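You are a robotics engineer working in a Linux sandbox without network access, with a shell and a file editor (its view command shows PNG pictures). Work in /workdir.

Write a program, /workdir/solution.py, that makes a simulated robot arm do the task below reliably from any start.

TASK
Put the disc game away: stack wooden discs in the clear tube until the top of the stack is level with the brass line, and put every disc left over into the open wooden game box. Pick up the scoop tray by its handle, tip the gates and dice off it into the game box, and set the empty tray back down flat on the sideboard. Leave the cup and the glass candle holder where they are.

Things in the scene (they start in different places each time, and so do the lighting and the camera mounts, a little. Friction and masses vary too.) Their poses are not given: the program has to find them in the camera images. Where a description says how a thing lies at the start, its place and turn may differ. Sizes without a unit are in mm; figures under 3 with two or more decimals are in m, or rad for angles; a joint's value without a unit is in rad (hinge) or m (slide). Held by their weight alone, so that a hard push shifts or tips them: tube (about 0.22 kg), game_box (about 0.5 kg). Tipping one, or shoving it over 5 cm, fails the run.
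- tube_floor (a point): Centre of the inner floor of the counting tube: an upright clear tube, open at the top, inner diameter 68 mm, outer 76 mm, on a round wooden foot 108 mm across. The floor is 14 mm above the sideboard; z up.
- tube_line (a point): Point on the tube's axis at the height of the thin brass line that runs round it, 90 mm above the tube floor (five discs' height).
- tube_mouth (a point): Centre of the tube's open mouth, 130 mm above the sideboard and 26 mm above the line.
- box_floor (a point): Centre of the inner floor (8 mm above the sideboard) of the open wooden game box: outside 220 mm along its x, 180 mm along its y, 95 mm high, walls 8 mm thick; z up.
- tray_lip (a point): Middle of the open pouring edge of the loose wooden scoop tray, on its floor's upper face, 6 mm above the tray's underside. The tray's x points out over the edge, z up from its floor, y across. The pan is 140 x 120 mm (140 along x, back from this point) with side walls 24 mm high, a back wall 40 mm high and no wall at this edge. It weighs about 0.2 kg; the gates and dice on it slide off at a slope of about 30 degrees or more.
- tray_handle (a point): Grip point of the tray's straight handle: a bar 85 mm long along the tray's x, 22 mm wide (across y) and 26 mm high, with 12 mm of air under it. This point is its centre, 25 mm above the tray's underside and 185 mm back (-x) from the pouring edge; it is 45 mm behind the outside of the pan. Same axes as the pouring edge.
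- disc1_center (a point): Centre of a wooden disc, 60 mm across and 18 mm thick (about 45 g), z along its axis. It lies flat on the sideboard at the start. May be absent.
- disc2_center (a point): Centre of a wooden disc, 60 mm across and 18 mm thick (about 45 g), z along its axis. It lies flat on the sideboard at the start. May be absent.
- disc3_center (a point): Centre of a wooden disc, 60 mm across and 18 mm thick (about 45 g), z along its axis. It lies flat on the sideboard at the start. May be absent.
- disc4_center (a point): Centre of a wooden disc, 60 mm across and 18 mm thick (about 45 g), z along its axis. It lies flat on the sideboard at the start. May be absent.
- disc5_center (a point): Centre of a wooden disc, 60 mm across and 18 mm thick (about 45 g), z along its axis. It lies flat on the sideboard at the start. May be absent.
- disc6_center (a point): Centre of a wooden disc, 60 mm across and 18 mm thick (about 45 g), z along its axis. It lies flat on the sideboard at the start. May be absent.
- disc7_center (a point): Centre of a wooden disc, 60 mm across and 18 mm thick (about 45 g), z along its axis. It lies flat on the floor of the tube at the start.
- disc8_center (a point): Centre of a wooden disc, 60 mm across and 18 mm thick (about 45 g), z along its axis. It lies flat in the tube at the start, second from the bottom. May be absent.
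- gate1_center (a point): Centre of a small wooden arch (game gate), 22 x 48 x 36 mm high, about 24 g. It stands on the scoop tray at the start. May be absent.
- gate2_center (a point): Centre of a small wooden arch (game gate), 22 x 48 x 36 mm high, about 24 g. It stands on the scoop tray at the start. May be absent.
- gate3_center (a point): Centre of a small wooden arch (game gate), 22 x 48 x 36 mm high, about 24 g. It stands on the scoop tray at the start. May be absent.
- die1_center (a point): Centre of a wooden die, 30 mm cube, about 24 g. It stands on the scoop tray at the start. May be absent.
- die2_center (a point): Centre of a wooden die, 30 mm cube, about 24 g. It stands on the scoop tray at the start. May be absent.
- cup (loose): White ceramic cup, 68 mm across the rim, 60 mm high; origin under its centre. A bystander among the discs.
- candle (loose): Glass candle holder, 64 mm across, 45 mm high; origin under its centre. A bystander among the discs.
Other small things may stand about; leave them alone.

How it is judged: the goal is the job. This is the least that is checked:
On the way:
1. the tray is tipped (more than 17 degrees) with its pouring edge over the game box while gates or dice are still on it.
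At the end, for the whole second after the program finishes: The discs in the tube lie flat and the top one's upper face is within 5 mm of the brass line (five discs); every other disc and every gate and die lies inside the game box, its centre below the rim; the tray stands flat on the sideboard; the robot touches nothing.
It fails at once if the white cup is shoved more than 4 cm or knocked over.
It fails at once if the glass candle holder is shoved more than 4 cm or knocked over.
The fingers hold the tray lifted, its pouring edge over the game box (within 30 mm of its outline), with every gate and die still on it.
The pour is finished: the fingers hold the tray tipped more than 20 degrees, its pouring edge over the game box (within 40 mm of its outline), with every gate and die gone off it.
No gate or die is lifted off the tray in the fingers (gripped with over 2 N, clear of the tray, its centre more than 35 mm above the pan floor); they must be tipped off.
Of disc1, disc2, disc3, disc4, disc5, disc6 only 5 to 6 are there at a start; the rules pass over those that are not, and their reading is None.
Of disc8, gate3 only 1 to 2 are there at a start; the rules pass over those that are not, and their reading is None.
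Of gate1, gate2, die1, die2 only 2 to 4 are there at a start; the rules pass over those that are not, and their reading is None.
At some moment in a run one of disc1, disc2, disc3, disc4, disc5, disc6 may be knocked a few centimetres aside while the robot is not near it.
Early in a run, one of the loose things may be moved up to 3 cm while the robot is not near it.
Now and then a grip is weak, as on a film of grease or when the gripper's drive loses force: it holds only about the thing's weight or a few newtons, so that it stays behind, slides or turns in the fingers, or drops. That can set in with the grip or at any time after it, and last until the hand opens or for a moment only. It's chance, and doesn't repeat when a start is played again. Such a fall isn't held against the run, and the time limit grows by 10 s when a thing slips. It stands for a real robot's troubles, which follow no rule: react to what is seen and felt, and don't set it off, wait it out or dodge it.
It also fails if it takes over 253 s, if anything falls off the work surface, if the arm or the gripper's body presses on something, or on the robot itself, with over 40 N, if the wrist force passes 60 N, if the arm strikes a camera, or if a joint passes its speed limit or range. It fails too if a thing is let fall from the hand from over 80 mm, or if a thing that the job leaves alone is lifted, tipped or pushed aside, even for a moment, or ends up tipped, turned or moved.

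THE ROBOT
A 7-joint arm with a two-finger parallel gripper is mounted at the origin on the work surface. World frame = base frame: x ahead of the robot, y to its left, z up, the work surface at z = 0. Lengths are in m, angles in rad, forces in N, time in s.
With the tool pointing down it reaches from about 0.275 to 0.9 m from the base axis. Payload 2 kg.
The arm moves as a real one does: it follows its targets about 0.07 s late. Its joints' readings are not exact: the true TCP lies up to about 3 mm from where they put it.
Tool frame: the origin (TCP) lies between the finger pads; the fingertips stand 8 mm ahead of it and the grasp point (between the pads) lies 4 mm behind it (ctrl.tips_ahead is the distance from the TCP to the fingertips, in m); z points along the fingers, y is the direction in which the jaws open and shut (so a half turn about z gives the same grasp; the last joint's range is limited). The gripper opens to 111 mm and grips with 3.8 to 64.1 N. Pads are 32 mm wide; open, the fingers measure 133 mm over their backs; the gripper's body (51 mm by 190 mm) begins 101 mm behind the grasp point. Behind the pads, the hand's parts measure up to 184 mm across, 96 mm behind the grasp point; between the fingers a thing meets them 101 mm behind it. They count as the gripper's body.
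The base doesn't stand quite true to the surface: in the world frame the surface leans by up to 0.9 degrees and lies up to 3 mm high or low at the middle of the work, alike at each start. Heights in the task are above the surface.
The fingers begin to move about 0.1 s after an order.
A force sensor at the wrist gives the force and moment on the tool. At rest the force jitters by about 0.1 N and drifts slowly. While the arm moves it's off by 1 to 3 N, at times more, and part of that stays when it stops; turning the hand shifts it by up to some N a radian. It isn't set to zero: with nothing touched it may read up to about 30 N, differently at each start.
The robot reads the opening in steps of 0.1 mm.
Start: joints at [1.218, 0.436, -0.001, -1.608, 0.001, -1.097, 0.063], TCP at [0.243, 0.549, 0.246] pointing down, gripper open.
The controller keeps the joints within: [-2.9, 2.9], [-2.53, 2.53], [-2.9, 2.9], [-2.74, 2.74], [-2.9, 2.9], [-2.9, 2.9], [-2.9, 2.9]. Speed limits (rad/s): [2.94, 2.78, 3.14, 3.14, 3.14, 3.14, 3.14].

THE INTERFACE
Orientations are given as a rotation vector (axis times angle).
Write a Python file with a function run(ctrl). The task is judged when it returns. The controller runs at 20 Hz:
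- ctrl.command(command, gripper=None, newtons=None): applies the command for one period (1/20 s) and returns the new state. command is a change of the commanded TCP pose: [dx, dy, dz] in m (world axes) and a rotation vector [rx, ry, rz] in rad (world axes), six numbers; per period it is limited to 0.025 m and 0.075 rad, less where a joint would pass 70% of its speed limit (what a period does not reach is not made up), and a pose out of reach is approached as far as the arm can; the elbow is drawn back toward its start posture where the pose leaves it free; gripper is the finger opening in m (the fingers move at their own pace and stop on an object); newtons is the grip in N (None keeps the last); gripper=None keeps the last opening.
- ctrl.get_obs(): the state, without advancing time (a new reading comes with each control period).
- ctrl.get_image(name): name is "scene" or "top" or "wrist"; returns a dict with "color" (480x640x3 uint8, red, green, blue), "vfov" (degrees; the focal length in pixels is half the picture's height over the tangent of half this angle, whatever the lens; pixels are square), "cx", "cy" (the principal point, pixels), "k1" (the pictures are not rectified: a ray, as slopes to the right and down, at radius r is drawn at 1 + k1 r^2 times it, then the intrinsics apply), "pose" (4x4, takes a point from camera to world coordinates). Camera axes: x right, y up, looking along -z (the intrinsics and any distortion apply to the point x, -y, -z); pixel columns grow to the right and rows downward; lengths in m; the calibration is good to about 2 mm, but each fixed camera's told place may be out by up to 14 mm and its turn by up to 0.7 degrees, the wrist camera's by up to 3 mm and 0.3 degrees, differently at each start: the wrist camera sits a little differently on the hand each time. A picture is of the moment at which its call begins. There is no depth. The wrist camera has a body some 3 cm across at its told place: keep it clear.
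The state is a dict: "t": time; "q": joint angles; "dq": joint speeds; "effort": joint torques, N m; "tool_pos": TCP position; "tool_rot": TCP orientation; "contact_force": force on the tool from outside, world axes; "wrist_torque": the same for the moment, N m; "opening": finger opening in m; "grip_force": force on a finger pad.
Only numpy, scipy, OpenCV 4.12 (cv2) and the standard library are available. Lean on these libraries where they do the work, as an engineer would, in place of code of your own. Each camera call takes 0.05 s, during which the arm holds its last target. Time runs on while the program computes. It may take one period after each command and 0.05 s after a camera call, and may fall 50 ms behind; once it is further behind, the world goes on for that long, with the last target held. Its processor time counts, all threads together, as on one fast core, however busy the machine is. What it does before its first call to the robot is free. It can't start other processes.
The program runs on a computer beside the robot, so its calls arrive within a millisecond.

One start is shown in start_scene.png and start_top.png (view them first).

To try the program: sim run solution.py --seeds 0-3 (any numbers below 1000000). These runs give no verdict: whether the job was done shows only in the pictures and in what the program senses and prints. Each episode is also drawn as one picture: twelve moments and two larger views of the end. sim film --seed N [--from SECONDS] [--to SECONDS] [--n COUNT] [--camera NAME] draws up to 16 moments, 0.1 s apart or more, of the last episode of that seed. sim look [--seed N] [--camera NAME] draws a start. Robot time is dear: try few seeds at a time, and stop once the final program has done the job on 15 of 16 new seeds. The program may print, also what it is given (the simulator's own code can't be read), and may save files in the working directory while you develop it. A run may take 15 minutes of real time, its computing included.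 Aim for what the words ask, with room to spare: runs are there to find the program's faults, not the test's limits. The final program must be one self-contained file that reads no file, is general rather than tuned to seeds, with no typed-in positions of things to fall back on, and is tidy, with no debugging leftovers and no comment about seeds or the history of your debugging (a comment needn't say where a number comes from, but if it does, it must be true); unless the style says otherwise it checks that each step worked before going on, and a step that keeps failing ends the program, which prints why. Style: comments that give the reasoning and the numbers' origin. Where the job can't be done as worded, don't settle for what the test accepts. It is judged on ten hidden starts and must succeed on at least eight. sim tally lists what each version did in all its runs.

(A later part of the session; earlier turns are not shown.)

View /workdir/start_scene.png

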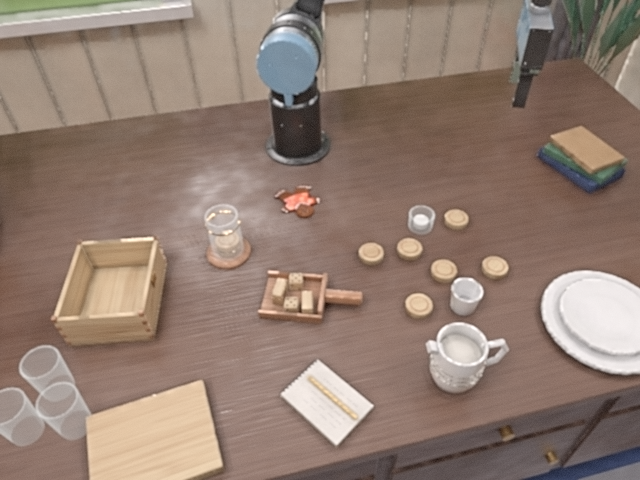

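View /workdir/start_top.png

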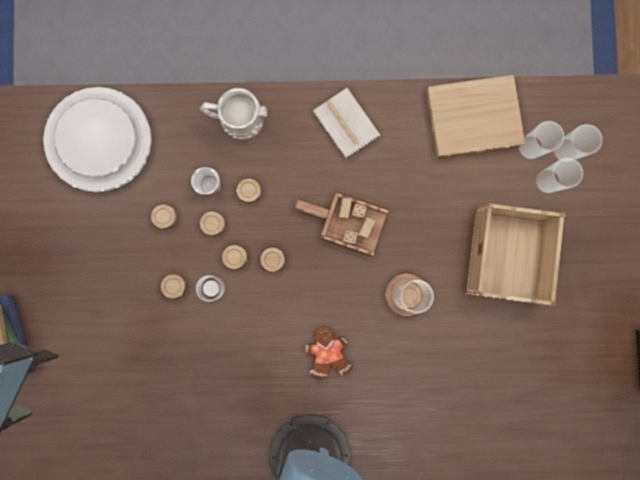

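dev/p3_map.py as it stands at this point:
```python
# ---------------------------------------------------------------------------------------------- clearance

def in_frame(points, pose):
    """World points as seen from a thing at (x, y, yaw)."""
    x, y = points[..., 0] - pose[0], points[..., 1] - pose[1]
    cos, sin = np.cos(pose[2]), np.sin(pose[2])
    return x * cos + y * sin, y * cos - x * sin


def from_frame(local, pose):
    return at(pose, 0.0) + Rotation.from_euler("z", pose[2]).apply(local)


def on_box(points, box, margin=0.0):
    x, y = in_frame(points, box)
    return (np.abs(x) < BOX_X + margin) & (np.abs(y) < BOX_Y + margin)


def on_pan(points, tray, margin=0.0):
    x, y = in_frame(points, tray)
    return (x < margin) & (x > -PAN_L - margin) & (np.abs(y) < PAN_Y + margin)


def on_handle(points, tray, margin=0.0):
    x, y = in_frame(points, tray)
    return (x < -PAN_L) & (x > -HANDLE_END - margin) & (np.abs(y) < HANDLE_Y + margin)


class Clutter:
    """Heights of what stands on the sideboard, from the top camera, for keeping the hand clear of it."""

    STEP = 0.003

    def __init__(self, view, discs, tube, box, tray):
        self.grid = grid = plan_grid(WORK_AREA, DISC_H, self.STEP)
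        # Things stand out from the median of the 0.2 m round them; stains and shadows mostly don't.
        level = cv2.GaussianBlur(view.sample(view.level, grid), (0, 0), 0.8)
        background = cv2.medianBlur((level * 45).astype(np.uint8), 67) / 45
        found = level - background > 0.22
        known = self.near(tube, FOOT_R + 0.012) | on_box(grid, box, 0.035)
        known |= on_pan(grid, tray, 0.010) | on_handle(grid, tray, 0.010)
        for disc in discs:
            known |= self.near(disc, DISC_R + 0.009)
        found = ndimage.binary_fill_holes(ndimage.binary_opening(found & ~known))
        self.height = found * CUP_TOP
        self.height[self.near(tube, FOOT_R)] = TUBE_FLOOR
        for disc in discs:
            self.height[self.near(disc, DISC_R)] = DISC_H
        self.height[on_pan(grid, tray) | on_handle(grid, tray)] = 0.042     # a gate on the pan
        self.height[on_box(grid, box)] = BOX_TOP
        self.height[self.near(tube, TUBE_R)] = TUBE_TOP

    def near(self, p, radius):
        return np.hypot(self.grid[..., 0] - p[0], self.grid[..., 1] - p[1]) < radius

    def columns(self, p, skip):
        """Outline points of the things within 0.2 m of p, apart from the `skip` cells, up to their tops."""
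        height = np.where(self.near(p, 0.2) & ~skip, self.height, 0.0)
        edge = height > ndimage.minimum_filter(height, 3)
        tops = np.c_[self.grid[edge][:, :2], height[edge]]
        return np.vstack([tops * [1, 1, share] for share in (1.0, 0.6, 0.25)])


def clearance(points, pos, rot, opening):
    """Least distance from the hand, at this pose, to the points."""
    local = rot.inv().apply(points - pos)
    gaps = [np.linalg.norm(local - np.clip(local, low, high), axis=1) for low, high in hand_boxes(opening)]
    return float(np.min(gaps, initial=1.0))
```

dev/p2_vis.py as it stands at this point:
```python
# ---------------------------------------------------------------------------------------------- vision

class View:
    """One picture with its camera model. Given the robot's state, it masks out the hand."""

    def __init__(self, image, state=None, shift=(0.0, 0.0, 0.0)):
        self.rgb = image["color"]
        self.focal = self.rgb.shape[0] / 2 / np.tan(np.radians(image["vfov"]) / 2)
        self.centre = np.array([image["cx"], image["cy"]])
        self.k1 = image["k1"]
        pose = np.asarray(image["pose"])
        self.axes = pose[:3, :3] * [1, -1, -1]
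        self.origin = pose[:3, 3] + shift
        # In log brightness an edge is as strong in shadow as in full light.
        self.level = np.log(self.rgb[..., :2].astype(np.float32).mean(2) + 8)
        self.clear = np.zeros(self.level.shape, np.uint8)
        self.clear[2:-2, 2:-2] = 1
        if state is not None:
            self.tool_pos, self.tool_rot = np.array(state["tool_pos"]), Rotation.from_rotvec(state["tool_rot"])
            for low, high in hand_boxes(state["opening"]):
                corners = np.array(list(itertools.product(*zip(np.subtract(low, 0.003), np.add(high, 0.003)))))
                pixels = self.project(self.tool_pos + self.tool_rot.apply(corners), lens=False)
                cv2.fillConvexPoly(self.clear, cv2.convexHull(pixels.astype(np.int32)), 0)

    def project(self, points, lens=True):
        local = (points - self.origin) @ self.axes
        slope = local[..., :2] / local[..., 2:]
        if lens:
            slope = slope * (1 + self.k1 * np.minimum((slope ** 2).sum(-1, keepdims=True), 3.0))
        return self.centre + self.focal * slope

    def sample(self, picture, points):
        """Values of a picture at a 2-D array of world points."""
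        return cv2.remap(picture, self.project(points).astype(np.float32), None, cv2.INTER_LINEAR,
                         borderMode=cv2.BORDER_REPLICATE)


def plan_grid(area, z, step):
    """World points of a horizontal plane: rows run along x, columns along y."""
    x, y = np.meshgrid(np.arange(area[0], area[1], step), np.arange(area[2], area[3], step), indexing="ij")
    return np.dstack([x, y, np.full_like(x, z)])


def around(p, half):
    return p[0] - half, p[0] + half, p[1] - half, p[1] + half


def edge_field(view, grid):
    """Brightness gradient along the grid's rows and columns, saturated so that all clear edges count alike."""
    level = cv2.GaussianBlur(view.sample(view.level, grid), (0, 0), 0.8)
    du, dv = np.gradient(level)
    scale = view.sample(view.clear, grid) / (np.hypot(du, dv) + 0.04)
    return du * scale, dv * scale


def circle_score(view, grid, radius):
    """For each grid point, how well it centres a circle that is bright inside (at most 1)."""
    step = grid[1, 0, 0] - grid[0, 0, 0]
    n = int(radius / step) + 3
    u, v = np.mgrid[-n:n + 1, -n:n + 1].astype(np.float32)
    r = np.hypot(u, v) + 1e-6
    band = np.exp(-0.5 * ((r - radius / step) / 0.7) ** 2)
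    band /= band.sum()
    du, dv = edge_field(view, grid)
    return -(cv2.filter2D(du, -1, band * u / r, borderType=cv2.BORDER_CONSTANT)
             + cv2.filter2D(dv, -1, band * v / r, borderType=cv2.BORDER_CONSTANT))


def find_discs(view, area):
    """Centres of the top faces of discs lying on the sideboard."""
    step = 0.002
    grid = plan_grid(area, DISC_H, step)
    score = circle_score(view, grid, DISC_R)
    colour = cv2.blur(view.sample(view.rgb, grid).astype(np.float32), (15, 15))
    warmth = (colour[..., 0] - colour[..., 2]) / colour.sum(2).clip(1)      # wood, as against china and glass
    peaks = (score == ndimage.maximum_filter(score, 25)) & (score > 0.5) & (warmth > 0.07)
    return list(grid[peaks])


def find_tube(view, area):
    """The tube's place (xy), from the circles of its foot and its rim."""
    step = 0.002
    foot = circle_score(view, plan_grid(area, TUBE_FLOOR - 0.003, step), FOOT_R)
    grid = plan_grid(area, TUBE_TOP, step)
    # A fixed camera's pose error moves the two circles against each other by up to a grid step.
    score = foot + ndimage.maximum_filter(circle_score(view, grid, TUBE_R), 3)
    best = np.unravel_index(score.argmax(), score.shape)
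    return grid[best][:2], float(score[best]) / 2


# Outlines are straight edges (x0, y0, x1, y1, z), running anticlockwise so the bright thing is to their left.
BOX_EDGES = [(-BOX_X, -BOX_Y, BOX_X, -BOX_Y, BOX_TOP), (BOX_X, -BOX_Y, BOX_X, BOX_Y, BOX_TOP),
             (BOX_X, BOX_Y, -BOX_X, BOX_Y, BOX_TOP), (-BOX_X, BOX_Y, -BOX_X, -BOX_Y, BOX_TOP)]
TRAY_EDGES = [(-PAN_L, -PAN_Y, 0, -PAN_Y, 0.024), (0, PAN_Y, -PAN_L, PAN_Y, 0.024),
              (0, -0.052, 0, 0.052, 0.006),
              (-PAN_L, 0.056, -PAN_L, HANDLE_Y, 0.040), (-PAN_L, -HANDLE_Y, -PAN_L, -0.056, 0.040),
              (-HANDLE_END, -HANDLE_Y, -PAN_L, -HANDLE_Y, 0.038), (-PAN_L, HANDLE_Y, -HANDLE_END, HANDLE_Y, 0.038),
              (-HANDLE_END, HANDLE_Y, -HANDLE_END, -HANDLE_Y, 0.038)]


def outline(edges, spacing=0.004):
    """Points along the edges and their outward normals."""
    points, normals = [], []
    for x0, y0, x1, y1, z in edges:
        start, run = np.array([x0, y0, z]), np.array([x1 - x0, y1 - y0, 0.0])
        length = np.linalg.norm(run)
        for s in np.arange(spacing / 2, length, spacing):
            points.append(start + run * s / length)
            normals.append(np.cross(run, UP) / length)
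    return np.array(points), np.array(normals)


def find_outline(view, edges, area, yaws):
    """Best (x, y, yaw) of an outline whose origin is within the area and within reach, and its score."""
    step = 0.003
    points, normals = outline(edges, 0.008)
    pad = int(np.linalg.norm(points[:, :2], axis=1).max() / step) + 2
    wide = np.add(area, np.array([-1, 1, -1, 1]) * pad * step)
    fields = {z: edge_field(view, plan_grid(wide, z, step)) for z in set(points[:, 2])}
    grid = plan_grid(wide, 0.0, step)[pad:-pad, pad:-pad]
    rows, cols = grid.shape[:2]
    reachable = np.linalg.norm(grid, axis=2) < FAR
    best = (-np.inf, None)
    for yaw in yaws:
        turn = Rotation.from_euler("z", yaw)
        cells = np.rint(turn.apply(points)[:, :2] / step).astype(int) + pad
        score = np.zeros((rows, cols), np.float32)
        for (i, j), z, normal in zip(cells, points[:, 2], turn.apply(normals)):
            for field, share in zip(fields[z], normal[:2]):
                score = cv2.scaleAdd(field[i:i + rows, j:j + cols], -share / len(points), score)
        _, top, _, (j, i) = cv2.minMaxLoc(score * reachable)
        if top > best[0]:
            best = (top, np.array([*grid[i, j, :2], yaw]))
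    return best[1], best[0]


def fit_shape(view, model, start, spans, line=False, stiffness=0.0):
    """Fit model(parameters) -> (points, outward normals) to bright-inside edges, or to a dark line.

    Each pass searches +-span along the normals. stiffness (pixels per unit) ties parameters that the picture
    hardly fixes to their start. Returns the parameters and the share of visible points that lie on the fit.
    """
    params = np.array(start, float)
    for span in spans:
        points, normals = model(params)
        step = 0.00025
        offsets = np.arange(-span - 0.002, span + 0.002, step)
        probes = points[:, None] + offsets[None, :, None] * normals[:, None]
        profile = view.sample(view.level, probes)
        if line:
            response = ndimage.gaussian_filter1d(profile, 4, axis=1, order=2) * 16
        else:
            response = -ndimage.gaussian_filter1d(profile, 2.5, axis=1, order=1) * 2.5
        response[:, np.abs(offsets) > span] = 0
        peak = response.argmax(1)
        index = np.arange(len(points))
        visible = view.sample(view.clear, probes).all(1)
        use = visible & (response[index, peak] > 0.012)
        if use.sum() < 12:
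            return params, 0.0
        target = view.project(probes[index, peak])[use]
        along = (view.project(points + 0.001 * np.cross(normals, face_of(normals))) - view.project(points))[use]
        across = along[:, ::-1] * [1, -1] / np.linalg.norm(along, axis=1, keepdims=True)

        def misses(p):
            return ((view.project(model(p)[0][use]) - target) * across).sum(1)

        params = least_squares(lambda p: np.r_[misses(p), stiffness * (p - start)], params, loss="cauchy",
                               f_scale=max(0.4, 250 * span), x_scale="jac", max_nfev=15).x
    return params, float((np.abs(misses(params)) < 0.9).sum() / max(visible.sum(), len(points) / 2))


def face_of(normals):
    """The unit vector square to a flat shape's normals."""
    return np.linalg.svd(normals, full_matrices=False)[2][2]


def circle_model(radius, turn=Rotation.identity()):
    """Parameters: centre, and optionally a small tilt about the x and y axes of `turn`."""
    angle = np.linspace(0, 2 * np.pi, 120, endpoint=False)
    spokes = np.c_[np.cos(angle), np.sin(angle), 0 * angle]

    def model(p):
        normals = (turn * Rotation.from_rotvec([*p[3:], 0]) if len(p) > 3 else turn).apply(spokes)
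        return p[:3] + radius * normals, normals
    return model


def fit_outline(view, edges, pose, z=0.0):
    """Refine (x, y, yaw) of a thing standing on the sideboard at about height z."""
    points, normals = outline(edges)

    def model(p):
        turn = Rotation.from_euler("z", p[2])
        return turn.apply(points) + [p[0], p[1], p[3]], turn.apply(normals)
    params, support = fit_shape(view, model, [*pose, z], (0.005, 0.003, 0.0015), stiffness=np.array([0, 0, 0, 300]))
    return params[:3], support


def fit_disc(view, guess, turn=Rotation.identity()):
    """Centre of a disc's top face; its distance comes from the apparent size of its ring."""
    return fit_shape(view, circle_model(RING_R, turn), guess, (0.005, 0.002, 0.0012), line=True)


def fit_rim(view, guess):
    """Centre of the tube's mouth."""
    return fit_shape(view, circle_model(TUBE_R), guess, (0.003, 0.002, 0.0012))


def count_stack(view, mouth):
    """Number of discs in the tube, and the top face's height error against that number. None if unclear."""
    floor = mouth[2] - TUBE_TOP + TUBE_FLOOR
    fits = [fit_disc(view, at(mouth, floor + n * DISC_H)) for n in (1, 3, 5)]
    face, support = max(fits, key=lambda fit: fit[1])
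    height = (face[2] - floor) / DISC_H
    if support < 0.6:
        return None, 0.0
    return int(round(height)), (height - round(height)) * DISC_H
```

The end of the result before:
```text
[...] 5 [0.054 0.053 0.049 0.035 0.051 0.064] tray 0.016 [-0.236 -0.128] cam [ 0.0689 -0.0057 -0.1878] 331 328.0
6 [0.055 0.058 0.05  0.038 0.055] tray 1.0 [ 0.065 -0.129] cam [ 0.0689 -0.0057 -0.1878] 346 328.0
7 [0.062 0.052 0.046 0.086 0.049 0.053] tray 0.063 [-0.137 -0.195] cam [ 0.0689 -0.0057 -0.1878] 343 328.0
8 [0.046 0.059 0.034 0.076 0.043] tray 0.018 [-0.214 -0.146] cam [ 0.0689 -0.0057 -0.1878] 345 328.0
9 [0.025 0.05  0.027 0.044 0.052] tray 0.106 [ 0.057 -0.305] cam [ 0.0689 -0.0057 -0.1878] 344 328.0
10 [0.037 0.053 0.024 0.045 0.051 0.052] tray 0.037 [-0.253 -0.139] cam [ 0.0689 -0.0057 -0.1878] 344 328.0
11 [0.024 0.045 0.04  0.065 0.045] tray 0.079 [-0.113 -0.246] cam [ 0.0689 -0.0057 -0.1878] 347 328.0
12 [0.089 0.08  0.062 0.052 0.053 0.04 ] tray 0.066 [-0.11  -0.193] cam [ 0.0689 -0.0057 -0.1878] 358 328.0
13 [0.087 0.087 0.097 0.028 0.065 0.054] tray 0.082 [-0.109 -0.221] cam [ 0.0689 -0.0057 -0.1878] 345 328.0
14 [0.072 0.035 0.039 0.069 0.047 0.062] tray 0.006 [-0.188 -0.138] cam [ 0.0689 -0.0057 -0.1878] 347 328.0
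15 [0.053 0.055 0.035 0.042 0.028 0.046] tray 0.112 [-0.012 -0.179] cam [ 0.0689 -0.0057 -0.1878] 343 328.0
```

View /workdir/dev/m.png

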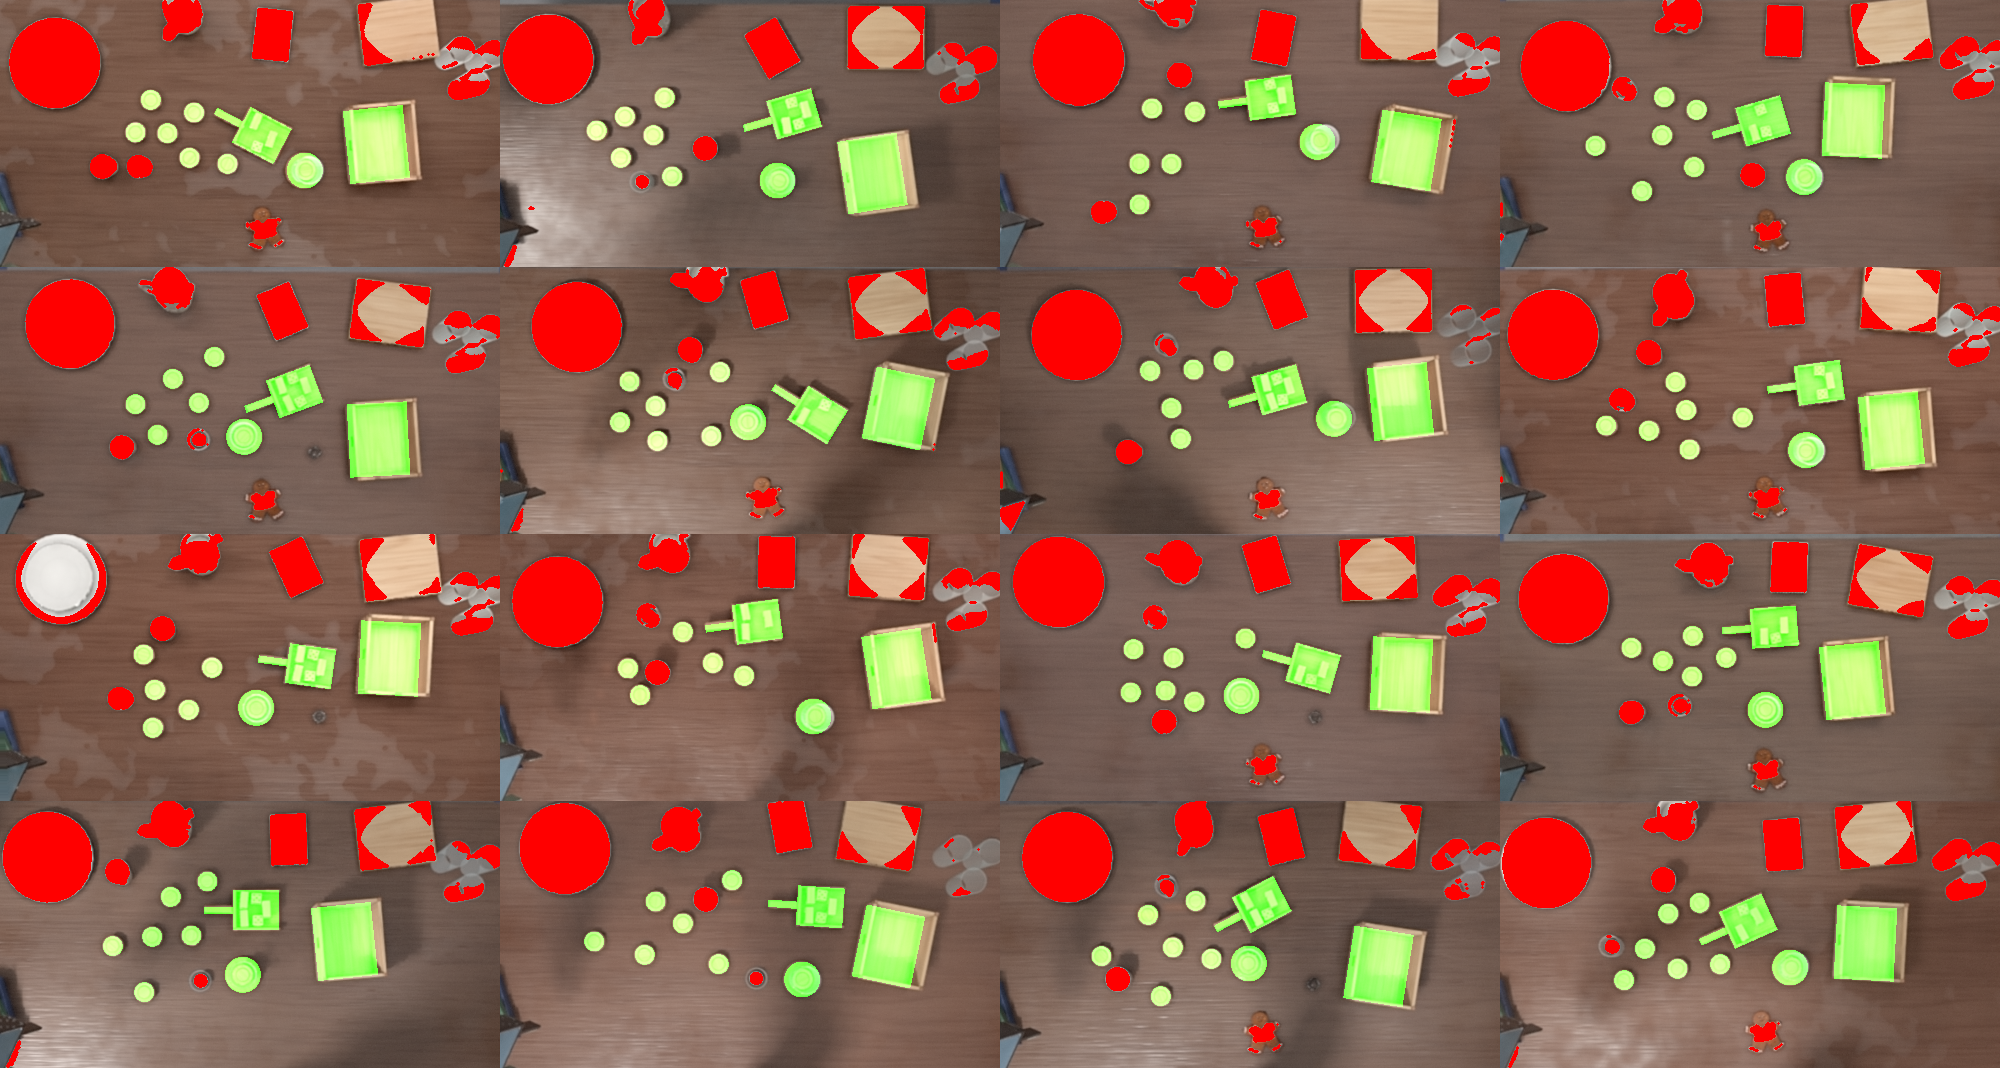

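```bash
cd /workdir/dev; python3 - <<'E'
s=open('p3_map.py').read()
s=s.replace("""        found = level - background > 0.22
""","""        found = (level - background > 0.22) | (level - background < -0.55)
""")
s=s.replace("""        self.height = found * CUP_TOP
""","""        # Of the glass candle holder only the wax may show, so blobs of that size are grown to a cup's width.
        _, _, stats, middles = cv2.connectedComponentsWithStats(found.astype(np.uint8))
        for cells, (j, i) in zip(stats[1:, cv2.CC_STAT_AREA], middles[1:]):
            if 0.0006 < cells * self.STEP ** 2 < 0.004:
                found |= self.near(grid[int(round(i)), int(round(j))], 0.035)
        self.height = found * CUP_TOP
""")
open('p3_map.py','w').write(s)
s=open('p2_vis.py').read()
s=s.replace("""            for low, high in hand_boxes(state["opening"]):
                corners = np.array(list(itertools.product(*zip(np.subtract(low, 0.003), np.add(high, 0.003)))))
""","""            # The fingers get room for the camera's mounting error. The body looks slimmer than its stated size.
            for (low, high), margin in zip(hand_boxes(state["opening"]), (0.003, 0.003, -0.003)):
                corners = np.array(list(itertools.product(*zip(np.subtract(low, margin), np.add(high, margin)))))
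""")
s=s.replace("""(score > 0.5)""","(score > 0.55)")
open('p2_vis.py','w').write(s)
E
cat > p4_arm.py <<'E'
# ---------------------------------------------------------------------------------------------- motion

class Arm:
    """Keeps the commanded pose as fingertip position, yaw and lean, and moves it smoothly."""

    PERIOD = 0.05
    # The arm rings at about 1.5 Hz. Averaging a move over one such period (13 steps) leaves it unexcited.
    SHAPER = np.convolve(np.ones(13) / 13, np.ones(3) / 3)

    def __init__(self, ctrl):
        self.ctrl = ctrl
        self.state = ctrl.get_obs()
        self.rot = Rotation.from_rotvec(self.state["tool_rot"])
        self.pos = np.array(self.state["tool_pos"])
        self.tip, self.yaw, self.lean = self.felt_tip(), bearing(self.rot.apply([1, 0, 0])), 0.0

    def felt_tip(self):
        return self.state["tool_pos"] + Rotation.from_rotvec(self.state["tool_rot"]).apply([0, 0, TIPS])

    def step(self, tip, yaw, lean, **gripper):
        rot = tool_down(yaw, lean)
        pos = tip - rot.apply([0, 0, TIPS])
        self.state = self.ctrl.command(np.r_[pos - self.pos, (rot * self.rot.inv()).as_rotvec()], **gripper)
        self.pos, self.rot, self.tip, self.yaw, self.lean = pos, rot, np.array(tip), yaw, lean

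    def wait(self, seconds, **gripper):
        for _ in range(round(seconds / self.PERIOD)):
            self.step(self.tip, self.yaw, self.lean, **gripper)

    def follow(self, path, seconds, abort=None, **gripper):
        """Run along path(0..1) -> (tip, yaw, lean). Returns False if abort() stopped it."""
        steps = max(1, int(np.ceil(seconds / self.PERIOD)))
        for s in np.cumsum(np.convolve(np.ones(steps) / steps, self.SHAPER)):
            self.step(*path(s), **gripper)
            if abort is not None and abort():
                return False
        return True

    def move(self, tip, yaw=None, lean=None, speed=0.35, abort=None, **gripper):
        start = np.r_[self.tip, self.yaw, self.lean]
        change = np.r_[tip, self.yaw if yaw is None else yaw, self.lean if lean is None else lean] - start

        def path(s):
            pose = start + s * change
            return pose[:3], pose[3], pose[4]
        seconds = max(np.linalg.norm(change[:3]) / speed, np.linalg.norm(change[3:]) / 1.15)
        return self.follow(path, seconds, abort, **gripper)

    def rise(self, z, **options):
        return self.move(at(self.tip, z), **options)

    def settle(self):
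        """Let the arm come to rest, and make up any part of a move that the controller cut off."""
        for _ in range(3):
            self.wait(0.2)
            rot = Rotation.from_rotvec(self.state["tool_rot"])
            offset, twist = self.pos - self.state["tool_pos"], (self.rot * rot.inv()).as_rotvec()
            if np.linalg.norm(offset) < 0.004 and np.linalg.norm(twist) < 0.015:
                return
            for _ in range(14):
                self.state = self.ctrl.command(np.r_[offset, twist] / 14)
        raise Failure(f"the arm does not reach {self.tip.round(3)}")

    def pushed(self, newtons):
        """A test that is true once the force on the tool differs by this much from what it is now."""
        rest = np.array(self.state["contact_force"])
        return lambda: np.linalg.norm(self.state["contact_force"] - rest) > newtons

    def touch_down(self, lowest, speed=0.012, newtons=3.0):
        """Creep down until something is met; returns the fingertips' height there, or None."""
        forces = []
        for _ in range(4):
            self.wait(self.PERIOD)
            forces.append(self.state["contact_force"][2])
        rest = np.mean(forces[1:])
        for count in itertools.count(1):
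            self.step(self.tip - UP * speed * self.PERIOD * min(count / 4, 1), self.yaw, self.lean)
            if self.state["contact_force"][2] - rest > newtons:
                height = self.felt_tip()[2]
                self.step(at(self.tip, height), self.yaw, self.lean)
                return height
            if self.tip[2] < lowest:
                return None

    def nudge(self, change, seconds=0.3):
        """A move of a few millimetres, too small to make the arm ring."""
        start, steps = self.tip, round(seconds / self.PERIOD)
        for i in range(1, steps + 1):
            self.step(start + change * i / steps, self.yaw, self.lean)

    def grip(self, newtons):
        """Close until the fingers stop; returns the opening."""
        self.wait(0.3, gripper=0.0, newtons=newtons)
        for _ in range(30):
            before = self.state["opening"]
            self.wait(0.1)
            if abs(self.state["opening"] - before) < 0.0002:
                break
        return self.state["opening"]

    def look(self):
        self.settle()
        self.state = self.ctrl.get_obs()
        return View(self.ctrl.get_image("wrist"), self.state)


E
cat > p5_job.py <<'E'
# ---------------------------------------------------------------------------------------------- the job

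TRAVEL_Z = 0.175         # fingertip height at which a held disc clears the tube by 30 mm
CAMERA_AHEAD = 0.069     # the wrist camera's offset along tool x
DISC_OPENING = 0.076     # 8 mm of air on each side of a disc
DISC_GRIP, TRAY_GRIP = 25.0, 64.0
TRIES = 4

# The fingers don't fit into the tube beside a disc: they stop on the rim, and the disc falls the rest. Pinched by
# its top 8 mm it falls 71 mm onto a stack of two. Onto a single disc even the shallowest level pinch would leave
# over 80 mm, so that one is picked with the hand leaning 30 degrees. With the hand upright again its low edge
# hangs 26 mm into the tube, 73 mm above the disc below.
LEVEL_PINCH = (0.0, 0.008)                # lean, and depth of the fingertips below the disc's top face
SLANT_PINCH = (np.radians(30), 0.005)
MAX_FALL = 0.078

POUR_ANGLES = np.radians([48, 58, 65])    # things slide from about 30 degrees; steeper if some stay on


class Job:
    def __init__(self, ctrl):
        self.ctrl = ctrl
        self.arm = Arm(ctrl)
        self.touches = []            # places where the sideboard's height was felt
        self.top_shift = np.zeros(3)
        self.stack = 0
        self.boxed = 0

    def run(self):
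        self.survey()
        self.clear_discs()
        self.empty_tray()
        self.final_check()

    def ground(self, p):
        """The sideboard's height: a plane through the touches so far, kept level where they don't tell."""
        rows = [[1, t[0] - p[0], t[1] - p[1]] for t in self.touches] + [[0.01, 0, 0], [0, 0.05, 0], [0, 0, 0.05]]
        return np.linalg.lstsq(np.array(rows), np.array([t[2] for t in self.touches] + [0, 0, 0]), rcond=None)[0][0]

    def top_view(self):
        return View(self.ctrl.get_image("top"), shift=self.top_shift)

    # ------------------------------------------------------------------ finding things

    def survey(self):
        top = self.top_view()
        self.mouth = at(find_tube(top, WORK_AREA)[0], TUBE_TOP)
        self.box, box_score = find_outline(top, BOX_EDGES, WORK_AREA, np.radians(np.arange(-90, 90, 3)))
        self.tray, tray_score = find_outline(top, TRAY_EDGES, WORK_AREA, np.radians(np.arange(-180, 180, 4)))
        if min(box_score, tray_score) < 0.45:
            raise Failure("the top camera does not show both the box and the tray")
        self.disc_total = len(self.loose_discs(top))
        rough = self.mouth.copy()
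        self.arm.rise(0.25)
        self.stack = self.count_tube()
        self.top_shift = at(self.mouth - rough, 0.0)
        self.box[:2] += self.top_shift[:2]
        self.tray[:2] += self.top_shift[:2]
        self.locate_box()
        print(f"{self.stack} discs in the tube, {self.disc_total} on the sideboard")

    def loose_discs(self, top):
        return [p for p in find_discs(top, WORK_AREA)
                if apart(p, self.mouth) > 0.06 and not on_box(p, self.box, 0.02)]

    def locate_tube(self):
        """Look straight down the tube, where its place hardly depends on its distance. Updates self.mouth."""
        yaw = bearing(self.mouth)
        for _ in range(TRIES):
            self.arm.move(at(self.mouth - (CAMERA_AHEAD + 0.004) * heading(yaw), TRAVEL_Z), yaw, 0.0)
            view = self.arm.look()
            rough, score = find_tube(view, around(self.mouth, 0.11))
            mouth, support = fit_rim(view, at(rough, self.mouth[2]))
            log('rim', rough, score, mouth, support)
            if score > 0.3 and support > 0.6 and abs(mouth[2] - TUBE_TOP) < 0.015:
                centred = apart(mouth, self.mouth) < 0.018
                self.mouth = mouth
                if centred:
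                    return view
            elif score > 0.3:
                self.mouth[:2] = rough
        raise Failure("the tube's rim can't be made out")

    def count_tube(self):
        """Number of discs in the tube, after pressing down a top disc that doesn't lie flat."""
        for _ in range(TRIES):
            count, error = count_stack(self.locate_tube(), self.mouth)
            log('count', count, error)
            if count is not None and abs(error) < 0.006:
                return count
            self.tamp()
        raise Failure("the top disc in the tube does not lie flat")

    def tamp(self):
        """The shut fingers (22 x 32 mm) fit into the tube."""
        arm = self.arm
        arm.move(at(self.mouth, self.mouth[2] + 0.01), gripper=0.0)
        arm.touch_down(self.mouth[2] - 0.100, speed=0.025)
        arm.rise(TRAVEL_Z)

    def locate(self, name, edges, pose, stand):
        """Refine a thing's (x, y, yaw) with the wrist camera; stand(pose) gives the tip and yaw to look from."""
        for _ in range(TRIES):
            self.arm.move(*stand(pose), 0.0, gripper=0.11)
            view = self.arm.look()
            rough, _ = find_outline(view, edges, around(pose, 0.06), pose[2] + np.radians(np.arange(-20, 21, 2)))
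            found, support = fit_outline(view, edges, rough, self.ground(pose))
            log(name, pose, rough, found, support)
            if support > 0.55 and apart(found, pose) < 0.02:
                return found, view
            pose = rough
        raise Failure(f"the {name} can't be made out")

    def locate_box(self):
        def stand(box):
            return at(box - 0.085 * heading(box[2]), 0.21), box[2]
        self.box, _ = self.locate("box", BOX_EDGES, self.box, stand)

    def locate_tray(self):
        def stand(tray):
            return from_frame([-0.185, 0, TRAVEL_Z], tray), bearing(tray) + wrap(tray[2] - bearing(tray))
        self.tray, view = self.locate("tray", TRAY_EDGES, self.tray, stand)
        return view

    def overview(self):
        """Loose discs and clutter, seen with the arm over the box, where it hides neither."""
        if apart(self.arm.tip, self.box) > 0.1:
            self.arm.move(at(self.box - 0.06 * heading(bearing(self.box)), 0.2), lean=0.0)
        top = self.top_view()
        discs = self.loose_discs(top)
        return discs, Clutter(top, discs, self.mouth, self.box, self.tray)

    # ------------------------------------------------------------------ discs

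    def clear_discs(self):
        misses = 0
        while True:
            discs, clutter = self.overview()
            if not discs:
                break
            to_tube = self.stack < FULL_STACK
            pinch = SLANT_PINCH if self.stack < 2 else LEVEL_PINCH
            source = self.pick_disc(*self.choose_disc(discs, clutter, pinch), pinch)
            if source is not None and (self.drop_in_tube(source, pinch[0]) if to_tube else self.lay_in_box()):
                misses = 0
                continue
            misses += 1
            if misses == TRIES:
                raise Failure(f"{TRIES} tries in a row at moving a disc went wrong")

    def choose_disc(self, discs, clutter, pinch):
        """The disc and yaw that leave the hand most room; of those with plenty, the least turn of the wrist."""
        lean, depth = pinch
        # Leaning with the fingertips outward would straighten the wrist, so a leaning hand is turned sideways.
        turns = np.radians([-110, -95, -80, 80, 95, 110] if lean else np.arange(-100, 101, 10))
        options = []
        for disc in discs:
            if NEAR < np.hypot(*disc[:2]) < FAR:
                points = clutter.columns(disc, clutter.near(disc, DISC_R + 0.004))
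                for turn in turns:
                    rot = tool_down(bearing(disc) + turn, lean)
                    room = clearance(points, at(disc, 0.004) - rot.apply([0, 0, TIPS]), rot, DISC_OPENING)
                    options.append((min(room, 0.03) - 0.003 * abs(turn) - 0.003 * apart(disc, self.mouth),
                                    room, disc, bearing(disc) + turn))
        if not options:
            raise Failure("the discs that are left lie out of reach")
        _, room, disc, yaw = max(options, key=lambda option: option[0])
        log('choose', len(discs), disc, yaw, room)
        if room < 0.004:
            raise Failure("there is no room for the fingers round any disc that is left")
        return disc, yaw

    def pick_disc(self, disc, yaw, pinch):
        """Returns where the disc lay once it is lifted, or None with the hand empty and up again."""
        arm = self.arm
        lean, depth = pinch
        arm.move(at(disc, TRAVEL_Z), yaw, lean, gripper=DISC_OPENING)
        arm.rise(0.075)
        view = arm.look()
        seen = [p for p in find_discs(view, around(disc, 0.06)) if apart(p, disc) < 0.02]
        if not seen:
            print("a disc is no longer where it was; looking again")
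            arm.rise(TRAVEL_Z)
            return None
        face, support = fit_disc(view, seen[0] + UP * self.ground(disc))
        log('disc', seen[0], face, support)
        if support < 0.6:
            face = seen[0] + UP * self.ground(disc)

        # A leaning finger meets the sideboard with its corner, before its middle does.
        corner = PAD_X * np.sin(lean)
        floor = None
        if arm.move(at(face, face[2] - DISC_H + corner + 0.008), abort=arm.pushed(12)):
            floor = arm.touch_down(face[2] - DISC_H + corner - 0.010)
        log('floor', floor, floor and floor - corner - face[2] + DISC_H)
        if floor is None or abs(floor - corner - face[2] + DISC_H) > 0.008:
            print("the fingers did not meet the sideboard beside the disc")
            arm.rise(TRAVEL_Z)
            return None
        self.touches.append(at(face, floor - corner))
        arm.nudge(UP * (floor - corner + DISC_H - depth - arm.tip[2]), 0.4)
        arm.wait(0.15)
        arm.grip(DISC_GRIP)
        source = arm.tip, yaw, lean
        log('grip', arm.state['opening'], arm.state['grip_force'], arm.felt_tip() - at(face, floor - corner))
        if self.holds_disc():
            arm.rise(TRAVEL_Z, abort=lambda: not self.holds_disc())
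        if self.holds_disc():
            return source
        print("the disc did not come up in the fingers")
        arm.wait(0.4, gripper=DISC_OPENING)
        arm.rise(TRAVEL_Z)
        return None

    def holds_disc(self):
        return abs(self.arm.state["opening"] - 2 * DISC_R) < 0.004

    def disc_in_hand(self, view, lean):
        """Centre and upward axis of the held disc in the tool frame, or None if it isn't seen as expected."""
        turn = view.tool_rot * tool_down(0, lean).inv()
        guess = view.tool_pos + view.tool_rot.apply([0, 0, 0.002])
        fits = [fit_shape(view, circle_model(RING_R, turn), [*(guess + view.tool_rot.apply([x, 0, 0])), 0, 0],
                          (0.005, 0.002, 0.0012), line=True, stiffness=np.array([0, 0, 0, 3, 3]))
                for x in (-0.004, 0.004)]
        params, support = max(fits, key=lambda fit: fit[1])
        axis = view.tool_rot.inv().apply((turn * Rotation.from_rotvec([*params[3:], 0])).apply(UP))
        face = view.tool_rot.inv().apply(params[:3] - view.tool_pos)
        log('held', face, np.degrees(params[3:]), support, self.arm.state['opening'], self.arm.state['grip_force'])
        if support < 0.6 or np.linalg.norm(params[3:]) > 0.25:
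            return None
        return face - axis * DISC_H / 2, axis

    def drop_in_tube(self, source, lean):
        arm = self.arm
        view = self.locate_tube()
        if not self.holds_disc():
            print("the disc slipped out on the way to the tube")
            self.stack = self.count_tube()
            return False
        held = self.disc_in_hand(view, lean)
        if held is None:
            print("the disc has moved in the fingers; putting it back")
            self.put_back(source)
            return False
        # Rim and disc are measured in one picture, so the camera's mounting error drops out.
        centre, axis = held
        tip = self.mouth - arm.rot.apply(centre - [0, 0, TIPS])
        hang = centre[2] - TIPS + DISC_R * np.hypot(*axis[:2]) + DISC_H / 2 * abs(axis[2])
        fall = TUBE_TOP + 0.001 - hang - TUBE_FLOOR - self.stack * DISC_H
        arm.move(at(tip, self.mouth[2] + hang + 0.008))
        arm.wait(0.15)
        log('above', hang, fall, arm.felt_tip() - arm.tip)
        arm.nudge(at(arm.tip - arm.felt_tip(), 0.0), 0.1)
        rim = arm.touch_down(self.mouth[2] - 0.010, speed=0.015)
        log('rimtouch', rim, rim and rim - self.mouth[2], arm.felt_tip() - tip, arm.state['opening'])
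        if self.holds_disc() and (rim is None or rim > self.mouth[2] + 0.0065):
            print("the disc did not go into the tube's mouth; putting it back")
            arm.rise(TRAVEL_Z)
            self.put_back(source)
            return False
        if rim is not None:
            self.touches.append(at(self.mouth, rim - TUBE_TOP))
        arm.nudge(UP * 0.001, 0.15)
        arm.wait(0.5, gripper=0.068)
        arm.rise(self.mouth[2] + 0.02)
        before, self.stack = self.stack, self.count_tube()
        print(f"{self.stack} discs in the tube")
        return self.stack > before

    def put_back(self, source):
        arm = self.arm
        tip, yaw, lean = source
        arm.move(at(tip, TRAVEL_Z), yaw, lean)
        if arm.rise(tip[2] + 0.025, abort=arm.pushed(12)):
            arm.touch_down(tip[2] - 0.003, speed=0.02)
        arm.wait(0.4, gripper=DISC_OPENING)
        arm.rise(TRAVEL_Z)

    def lay_in_box(self):
        # Three places on the floor, 14 mm or more from each other and from the walls.
        x, y = [(-0.056, 0.018), (0.056, 0.018), (0.0, -0.030)][self.boxed % 3]
        arm = self.arm
        spot = from_frame([x, y, self.ground(self.box) + BOX_WALL], self.box)
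        arm.move(at(spot, TRAVEL_Z), self.box[2], 0.0)
        if not self.holds_disc():
            print("the disc slipped out on the way to the box")
            return False
        if arm.rise(spot[2] + 0.020 + DISC_H * (self.boxed // 3), abort=arm.pushed(12)):
            log('boxtouch', arm.touch_down(spot[2] + 0.002, speed=0.015), spot)
        arm.wait(0.4, gripper=0.070)
        arm.rise(TRAVEL_Z)
        self.boxed += 1
        print(f"{self.boxed} discs in the box")
        return True

    # ------------------------------------------------------------------ tray

    def empty_tray(self):
        _, clutter = self.overview()
        self.locate_box()
        for _ in range(TRIES):
            if self.lift_tray(clutter):
                poured = self.pour()
                self.set_tray_down()
                if poured:
                    return
        raise Failure("the tray could not be emptied")

    def lift_tray(self, clutter):
        """Grip the handle and lift. Sets self.lip, the tray's origin from the fingertips when upright."""
        arm = self.arm
        self.locate_tray()
        ground = self.ground(self.tray)
        points = clutter.columns(from_frame([-0.185, 0, 0], self.tray),
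                                 on_pan(clutter.grid, self.tray, 0.02) | on_handle(clutter.grid, self.tray, 0.02))
        # Near the pan and deep is the firmest hold; a shallow one lifts the hand's body over the tube.
        holds = [(x, z) for z in (0.010, 0.018, 0.027) for x in (-0.166, -0.180, -0.195)]
        rooms = [clearance(points, from_frame([x, 0, z + TIPS], self.tray), arm.rot, 0.046) for x, z in holds]
        x, z = holds[int(np.argmax(np.minimum(rooms, 0.014)))]
        log('hold', x, z, np.round(rooms, 3), ground)
        self.lip = np.array([-x, 0.0, -z])
        self.home = from_frame([x, 0, z + ground], self.tray), arm.yaw
        arm.move(at(self.home[0], 0.07), gripper=0.046)
        if not arm.move(self.home[0], abort=arm.pushed(8)):
            print("the hand met something on the way to the handle")
            arm.rise(TRAVEL_Z)
            return False
        arm.wait(0.2)
        arm.grip(TRAY_GRIP)
        log('traygrip', arm.state['opening'], arm.state['grip_force'], arm.state['wrist_torque'], arm.state['contact_force'])
        if self.holds_handle():
            arm.rise(arm.tip[2] + 0.02)
            sag = self.tray_sag(arm.look())
            if sag is not None and sag < np.radians(3) and self.holds_handle():
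                return True
            arm.move(self.home[0], abort=arm.pushed(10))
        print("the tray did not come up level; gripping again")
        arm.wait(0.4, gripper=0.046)
        arm.rise(TRAVEL_Z)
        return False

    def holds_handle(self):
        return abs(self.arm.state["opening"] - 2 * HANDLE_Y) < 0.004

    def tray_points(self, view, local, params):
        """World points of the held tray, turned down by params[0] about the jaws' axis and shifted by the rest."""
        upright = view.tool_rot * tool_down(0).inv()
        pivot = np.array([0.0, 0.0, 0.025 + self.lip[2]])
        turned = Rotation.from_euler("y", params[0]).apply(local + self.lip - pivot) + pivot
        return view.tool_pos + upright.apply(turned + params[1:4] - UP * TIPS)

    def tray_sag(self, view):
        """How far the tray has turned down in the fingers, or None if it isn't seen."""
        points, normals = outline(TRAY_EDGES[:5])

        def model(p):
            base = self.tray_points(view, points, p)
            return base, self.tray_points(view, points + normals, p) - base
        fits = [fit_shape(view, model, [sag, 0, 0, 0], (0.006, 0.003, 0.0015), stiffness=np.array([0, 200, 100, 300]))
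                for sag in np.radians([0, 7, 15])]
        self.held_tray, support = max(fits, key=lambda fit: fit[1])
        s = self.arm.state
        log('sag', np.degrees(self.held_tray[0]), self.held_tray[1:], support, s['opening'], s['grip_force'], s['wrist_torque'], s['contact_force'])
        return self.held_tray[0] if support > 0.5 else None

    def pan_is_empty(self, view):
        """Gates and dice are paler and yellower than the pan's reddish wood."""
        floor = plan_grid((-0.128, -0.003, -0.050, 0.050), 0.006, 0.002)
        points = self.tray_points(view, floor.reshape(-1, 3), self.held_tray).reshape(floor.shape)
        area = pale_wood(view.sample(view.rgb, points)).sum() * 0.002 ** 2
        log('pan', area)
        return area < 0.0002

    def pour(self):
        arm = self.arm
        # Pour across the box's width, from the side that needs the least turn: the pan has 40 mm to each side.
        yaw = arm.yaw + min((wrap(self.box[2] + side * np.pi / 2 - arm.yaw) for side in (1, -1)), key=abs)
        edge = at(self.box, 0.0) - 0.028 * heading(yaw)
        high, low = TUBE_TOP + 0.030, BOX_TOP - 0.005

        def pose(tilt):
            # The edge sinks only as fast as the tray's underside rises clear of the box's wall and the tube.
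            lip = at(edge, np.interp(tilt, np.radians([5, 32]), [high, low]) + self.ground(self.box))
            return lip - Rotation.from_euler("ZY", [yaw, tilt]).apply(self.lip), yaw, -tilt

        arm.rise(pose(0)[0][2], speed=0.25)
        arm.move(*pose(0), speed=0.25)
        view = arm.look()
        if self.tray_sag(view) is None or not self.holds_handle():
            return False
        self.pan_is_empty(view)
        for steepest in POUR_ANGLES:
            arm.follow(lambda s: pose(s * steepest), steepest / 0.4)
            arm.wait(0.7)
            # Lift the edge off whatever has piled up under it before tipping back.
            arm.rise(arm.tip[2] + 0.03)
            arm.move(*pose(0), speed=0.2)
            view = arm.look()
            if self.tray_sag(view) is None or not self.holds_handle():
                return False
            if self.pan_is_empty(view):
                print("the tray is empty")
                return True
        return False

    def set_tray_down(self):
        arm = self.arm
        tip, yaw = self.home
        arm.move(at(tip, arm.tip[2]), yaw, 0.0, speed=0.25)
        if arm.rise(tip[2] + 0.010, speed=0.2, abort=arm.pushed(12)):
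            log('traytouch', arm.touch_down(tip[2] - 0.004, newtons=4.0), tip)
        arm.wait(0.5, gripper=0.046)
        arm.rise(TRAVEL_Z)

    def final_check(self):
        self.locate_tray()
        count = self.count_tube()
        discs, _ = self.overview()
        if count != FULL_STACK or discs:
            raise Failure(f"{count} discs are in the tube and {len(discs)} still lie on the sideboard")
        print("done")


def pale_wood(rgb):
    colour = cv2.blur(rgb.astype(np.float32), (3, 3)) + 1
    return ndimage.binary_opening(colour[..., 1] / colour[..., 0] > 0.76, iterations=2)


def run(ctrl):
    try:
        Job(ctrl).run()
    except Failure as failure:
        print(f"stopped: {failure}")
E
cat > wrap.py <<'E'

# ---- development wrapper
import pickle, hashlib, traceback
_C=[None]
def log(*a):
    np.set_printoptions(precision=4,suppress=True,linewidth=200)
    print('  [%.1f]'%_C[0].t,*[round(float(x),4) if isinstance(x,(float,np.floating)) else x for x in a])
class _W:
    def __init__(s,c): s.c=c;s.obs=[];s.ims=[];s.t=0
    def command(s,*a,**k):
        o=s.c.command(*a,**k);s.obs.append(o);s.t=o['t'];return o
    def get_obs(s): return s.c.get_obs()
    def get_image(s,n):
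        o=s.c.get_obs();i=s.c.get_image(n);s.ims.append((n,i,o));return i
_run=run
def run(ctrl):
    w=_C[0]=_W(ctrl)
    try: _run(w)
    except Exception: traceback.print_exc()
    finally:
        h=hashlib.md5(w.ims[0][1]['pose'].tobytes()).hexdigest()[:5]
        print('LOG',h);pickle.dump((w.ims,w.obs),open('dev/w/%s.pkl'%h,'wb'))
E
cat > build.sh <<'E'
cd /workdir/dev; cat p1_head.py p2_vis.py p3_map.py p4_arm.py p5_job.py > full.py; cat full.py wrap.py > dbg.py
E
sh build.sh; cd ..; time sim run dev/dbg.py --seeds 0
```

```text
seed 0: ran (130.12 s, 3.82 s of it while the program computed)
  peaks (forces smoothed over 0.04 s; joint_speed as a share of its limit): {'wrist_N': 26.56, 'joint_speed': 0.49}
  printed:
      [4.9] rim [ 0.43  -0.166] 0.6409 [ 0.4325 -0.1628  0.1321] 1.0
      [4.9] count 2 -0.0017
      [6.6] box [ 0.5105 -0.3778  0.1047] [ 0.5135 -0.3808  0.1047] [ 0.5128 -0.3797  0.1068] 0.9786
    2 discs in the tube, 6 on the sideboard
      [6.6] choose 6 [0.47  0.182 0.018] 0.3695 0.0344
      [10.6] disc [0.468 0.178 0.018] [0.4654 0.1767 0.0145] 0.9917
      [12.4] floor -0.0005 0.003
      [13.3] grip 0.059 25.0079 [0.0005 0.0002 0.0107]
      [16.4] rim [ 0.4325 -0.1648] 0.6105 [ 0.4324 -0.1628  0.1322] 1.0
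      [16.4] held [-0.0003  0.0019  0.0041] [-0.9288  3.2855] 0.8833 0.059 24.9982
      [17.5] above 0.0158 0.0652 [ 0.0005  0.     -0.0003]
      [19.5] rimtouch 0.1337 0.0016 [-0.0004 -0.0005 -0.0035] 0.059
      [22.1] rim [ 0.4324 -0.1668] 0.6271 [ 0.4319 -0.1634  0.1324] 1.0
      [22.1] count 3 -0.0031
    3 discs in the tube
      [23.5] choose 5 [0.644 0.3   0.018] 0.4359 0.0358
      [27.7] disc [0.638 0.296 0.018] [0.6366 0.2949 0.0119] 1.0
      [29.5] floor -0.0025 0.0036
      [30.4] grip 0.059 25.0046 [0.0004 0.0002 0.0109]
      [34.0] rim [ 0.4319 -0.1654] 0.6135 [ 0.432  -0.1634  0.1322] 1.0
      [34.0] held [0.0001 0.0021 0.0038] [1.0036 1.4893] 0.9417 0.059 24.9993
      [35.2] above 0.0147 0.0483 [ 0.0005  0.     -0.0003]
      [37.1] rimtouch 0.1338 0.0016 [-0.0004 -0.0004 -0.0032] 0.059
      [39.6] rim [ 0.432  -0.1654] 0.625 [ 0.4319 -0.1634  0.1324] 1.0
      [39.6] count 4 -0.0032
    4 discs in the tube
      [41.1] choose 4 [0.452 0.068 0.018] -0.1997 0.034
      [44.6] disc [0.448 0.064 0.018] [0.4472 0.0642 0.0157] 1.0
      [46.4] floor 0.0008 0.0031
      [47.3] grip 0.059 25.0117 [0.0005 0.0001 0.0106]
      [50.1] rim [ 0.4319 -0.1654] 0.6153 [ 0.432  -0.1634  0.1322] 1.0
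      [50.1] held [0.0005 0.0018 0.0017] [-2.3267 -0.3226] 0.9145 0.059 24.9984
      [51.2] above 0.0129 0.0321 [ 0.0006  0.0001 -0.0003]
      [53.0] rimtouch 0.1337 0.0016 [-0.0005 -0.0005 -0.0012] 0.059
      [55.6] rim [ 0.432  -0.1674] 0.6283 [ 0.4317 -0.1642  0.1324] 1.0
      [55.6] count 5 -0.0023
    5 discs in the tube
      [57.0] choose 3 [0.544 0.25  0.018] 1.478 0.032
      [60.9] disc [0.542 0.246 0.018] [0.5416 0.2445 0.0133] 1.0
      [62.7] floor -0.0015 0.0032
      [63.7] grip 0.059 25.0087 [0.0005 0.0002 0.0109]
      [69.6] boxtouch 0.0245 [ 0.4552 -0.3678  0.0141]
    1 discs in the box
      [71.1] choose 2 [0.546 0.346 0.018] 0.5648 0.0405
      [75.5] disc [0.542 0.342 0.018] [0.5393 0.3394 0.0111] 1.0
      [77.2] floor -0.0026 0.0042
      [78.2] grip 0.059 25.0043 [0.0004 0.0002 0.0108]
      [84.3] boxtouch 0.0237 [ 0.5666 -0.3558  0.0141]
    2 discs in the box
      [85.9] choose 1 [0.606 0.17  0.018] 0.9716 0.0343
      [89.6] disc [0.604 0.166 0.018] [0.6025 0.1645 0.0145] 1.0
      [91.5] floor -0.001 0.0024
      [92.4] grip 0.059 25.0009 [0.0005 0.0001 0.0109]
      [98.2] boxtouch 0.0248 [ 0.516  -0.4095  0.0139]
    3 discs in the box
      [101.4] box [ 0.5128 -0.3797  0.1068] [ 0.5128 -0.3797  0.1068] [ 0.5125 -0.3798  0.1061] 0.9714
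      [104.2] tray [ 0.5075 -0.0958 -2.0246] [ 0.5045 -0.0988 -2.0246] [ 0.5062 -0.0976 -2.0171] 0.9461
      [104.2] hold -0.166 0.01 [1. 1. 1. 1. 1. 1. 1. 1. 1.] 0.0026
      [106.8] traygrip 0.0217 63.882 [ 0.3908 -0.0664  0.0131] [  5.228    4.3867 -21.2135]
      [107.8] sag 2.929 [ 0.0008 -0.0021 -0.0036] 1.0 0.0217 64.0 [ 0.4835 -0.0768  0.0644] [  4.9307   4.0069 -25.9018]
      [111.2] sag 3.0605 [ 0.0004 -0.0022 -0.0034] 0.8101 0.0217 64.0003 [ 0.4192 -0.0431  0.0543] [  7.8139   4.5769 -25.8689]
      [111.2] pan 0.0042
      [117.2] sag 3.3147 [ 0.0006 -0.0021 -0.0037] 0.8481 0.0217 64.0 [ 0.3075 -0.0335  0.0526] [  7.6407   4.0379 -24.9526]
      [117.2] pan 0.0
    the tray is empty
      [121.8] traytouch 0.0134 [0.5778 0.0521 0.0126]
      [124.5] tray [ 0.5062 -0.0976 -2.0171] [ 0.5032 -0.0976 -2.0171] [ 0.5036 -0.0969 -2.0232] 0.9401
      [126.8] rim [ 0.4317 -0.1662] 0.6262 [ 0.4315 -0.1642  0.1325] 1.0
      [126.8] count 5 -0.0027
    done
    LOG 35055
seed 0 drawn, picture: /workdir/pics/film_19_0.png
1 run

real	2m0.278s
user	0m0.031s
sys	0m0.015s
```

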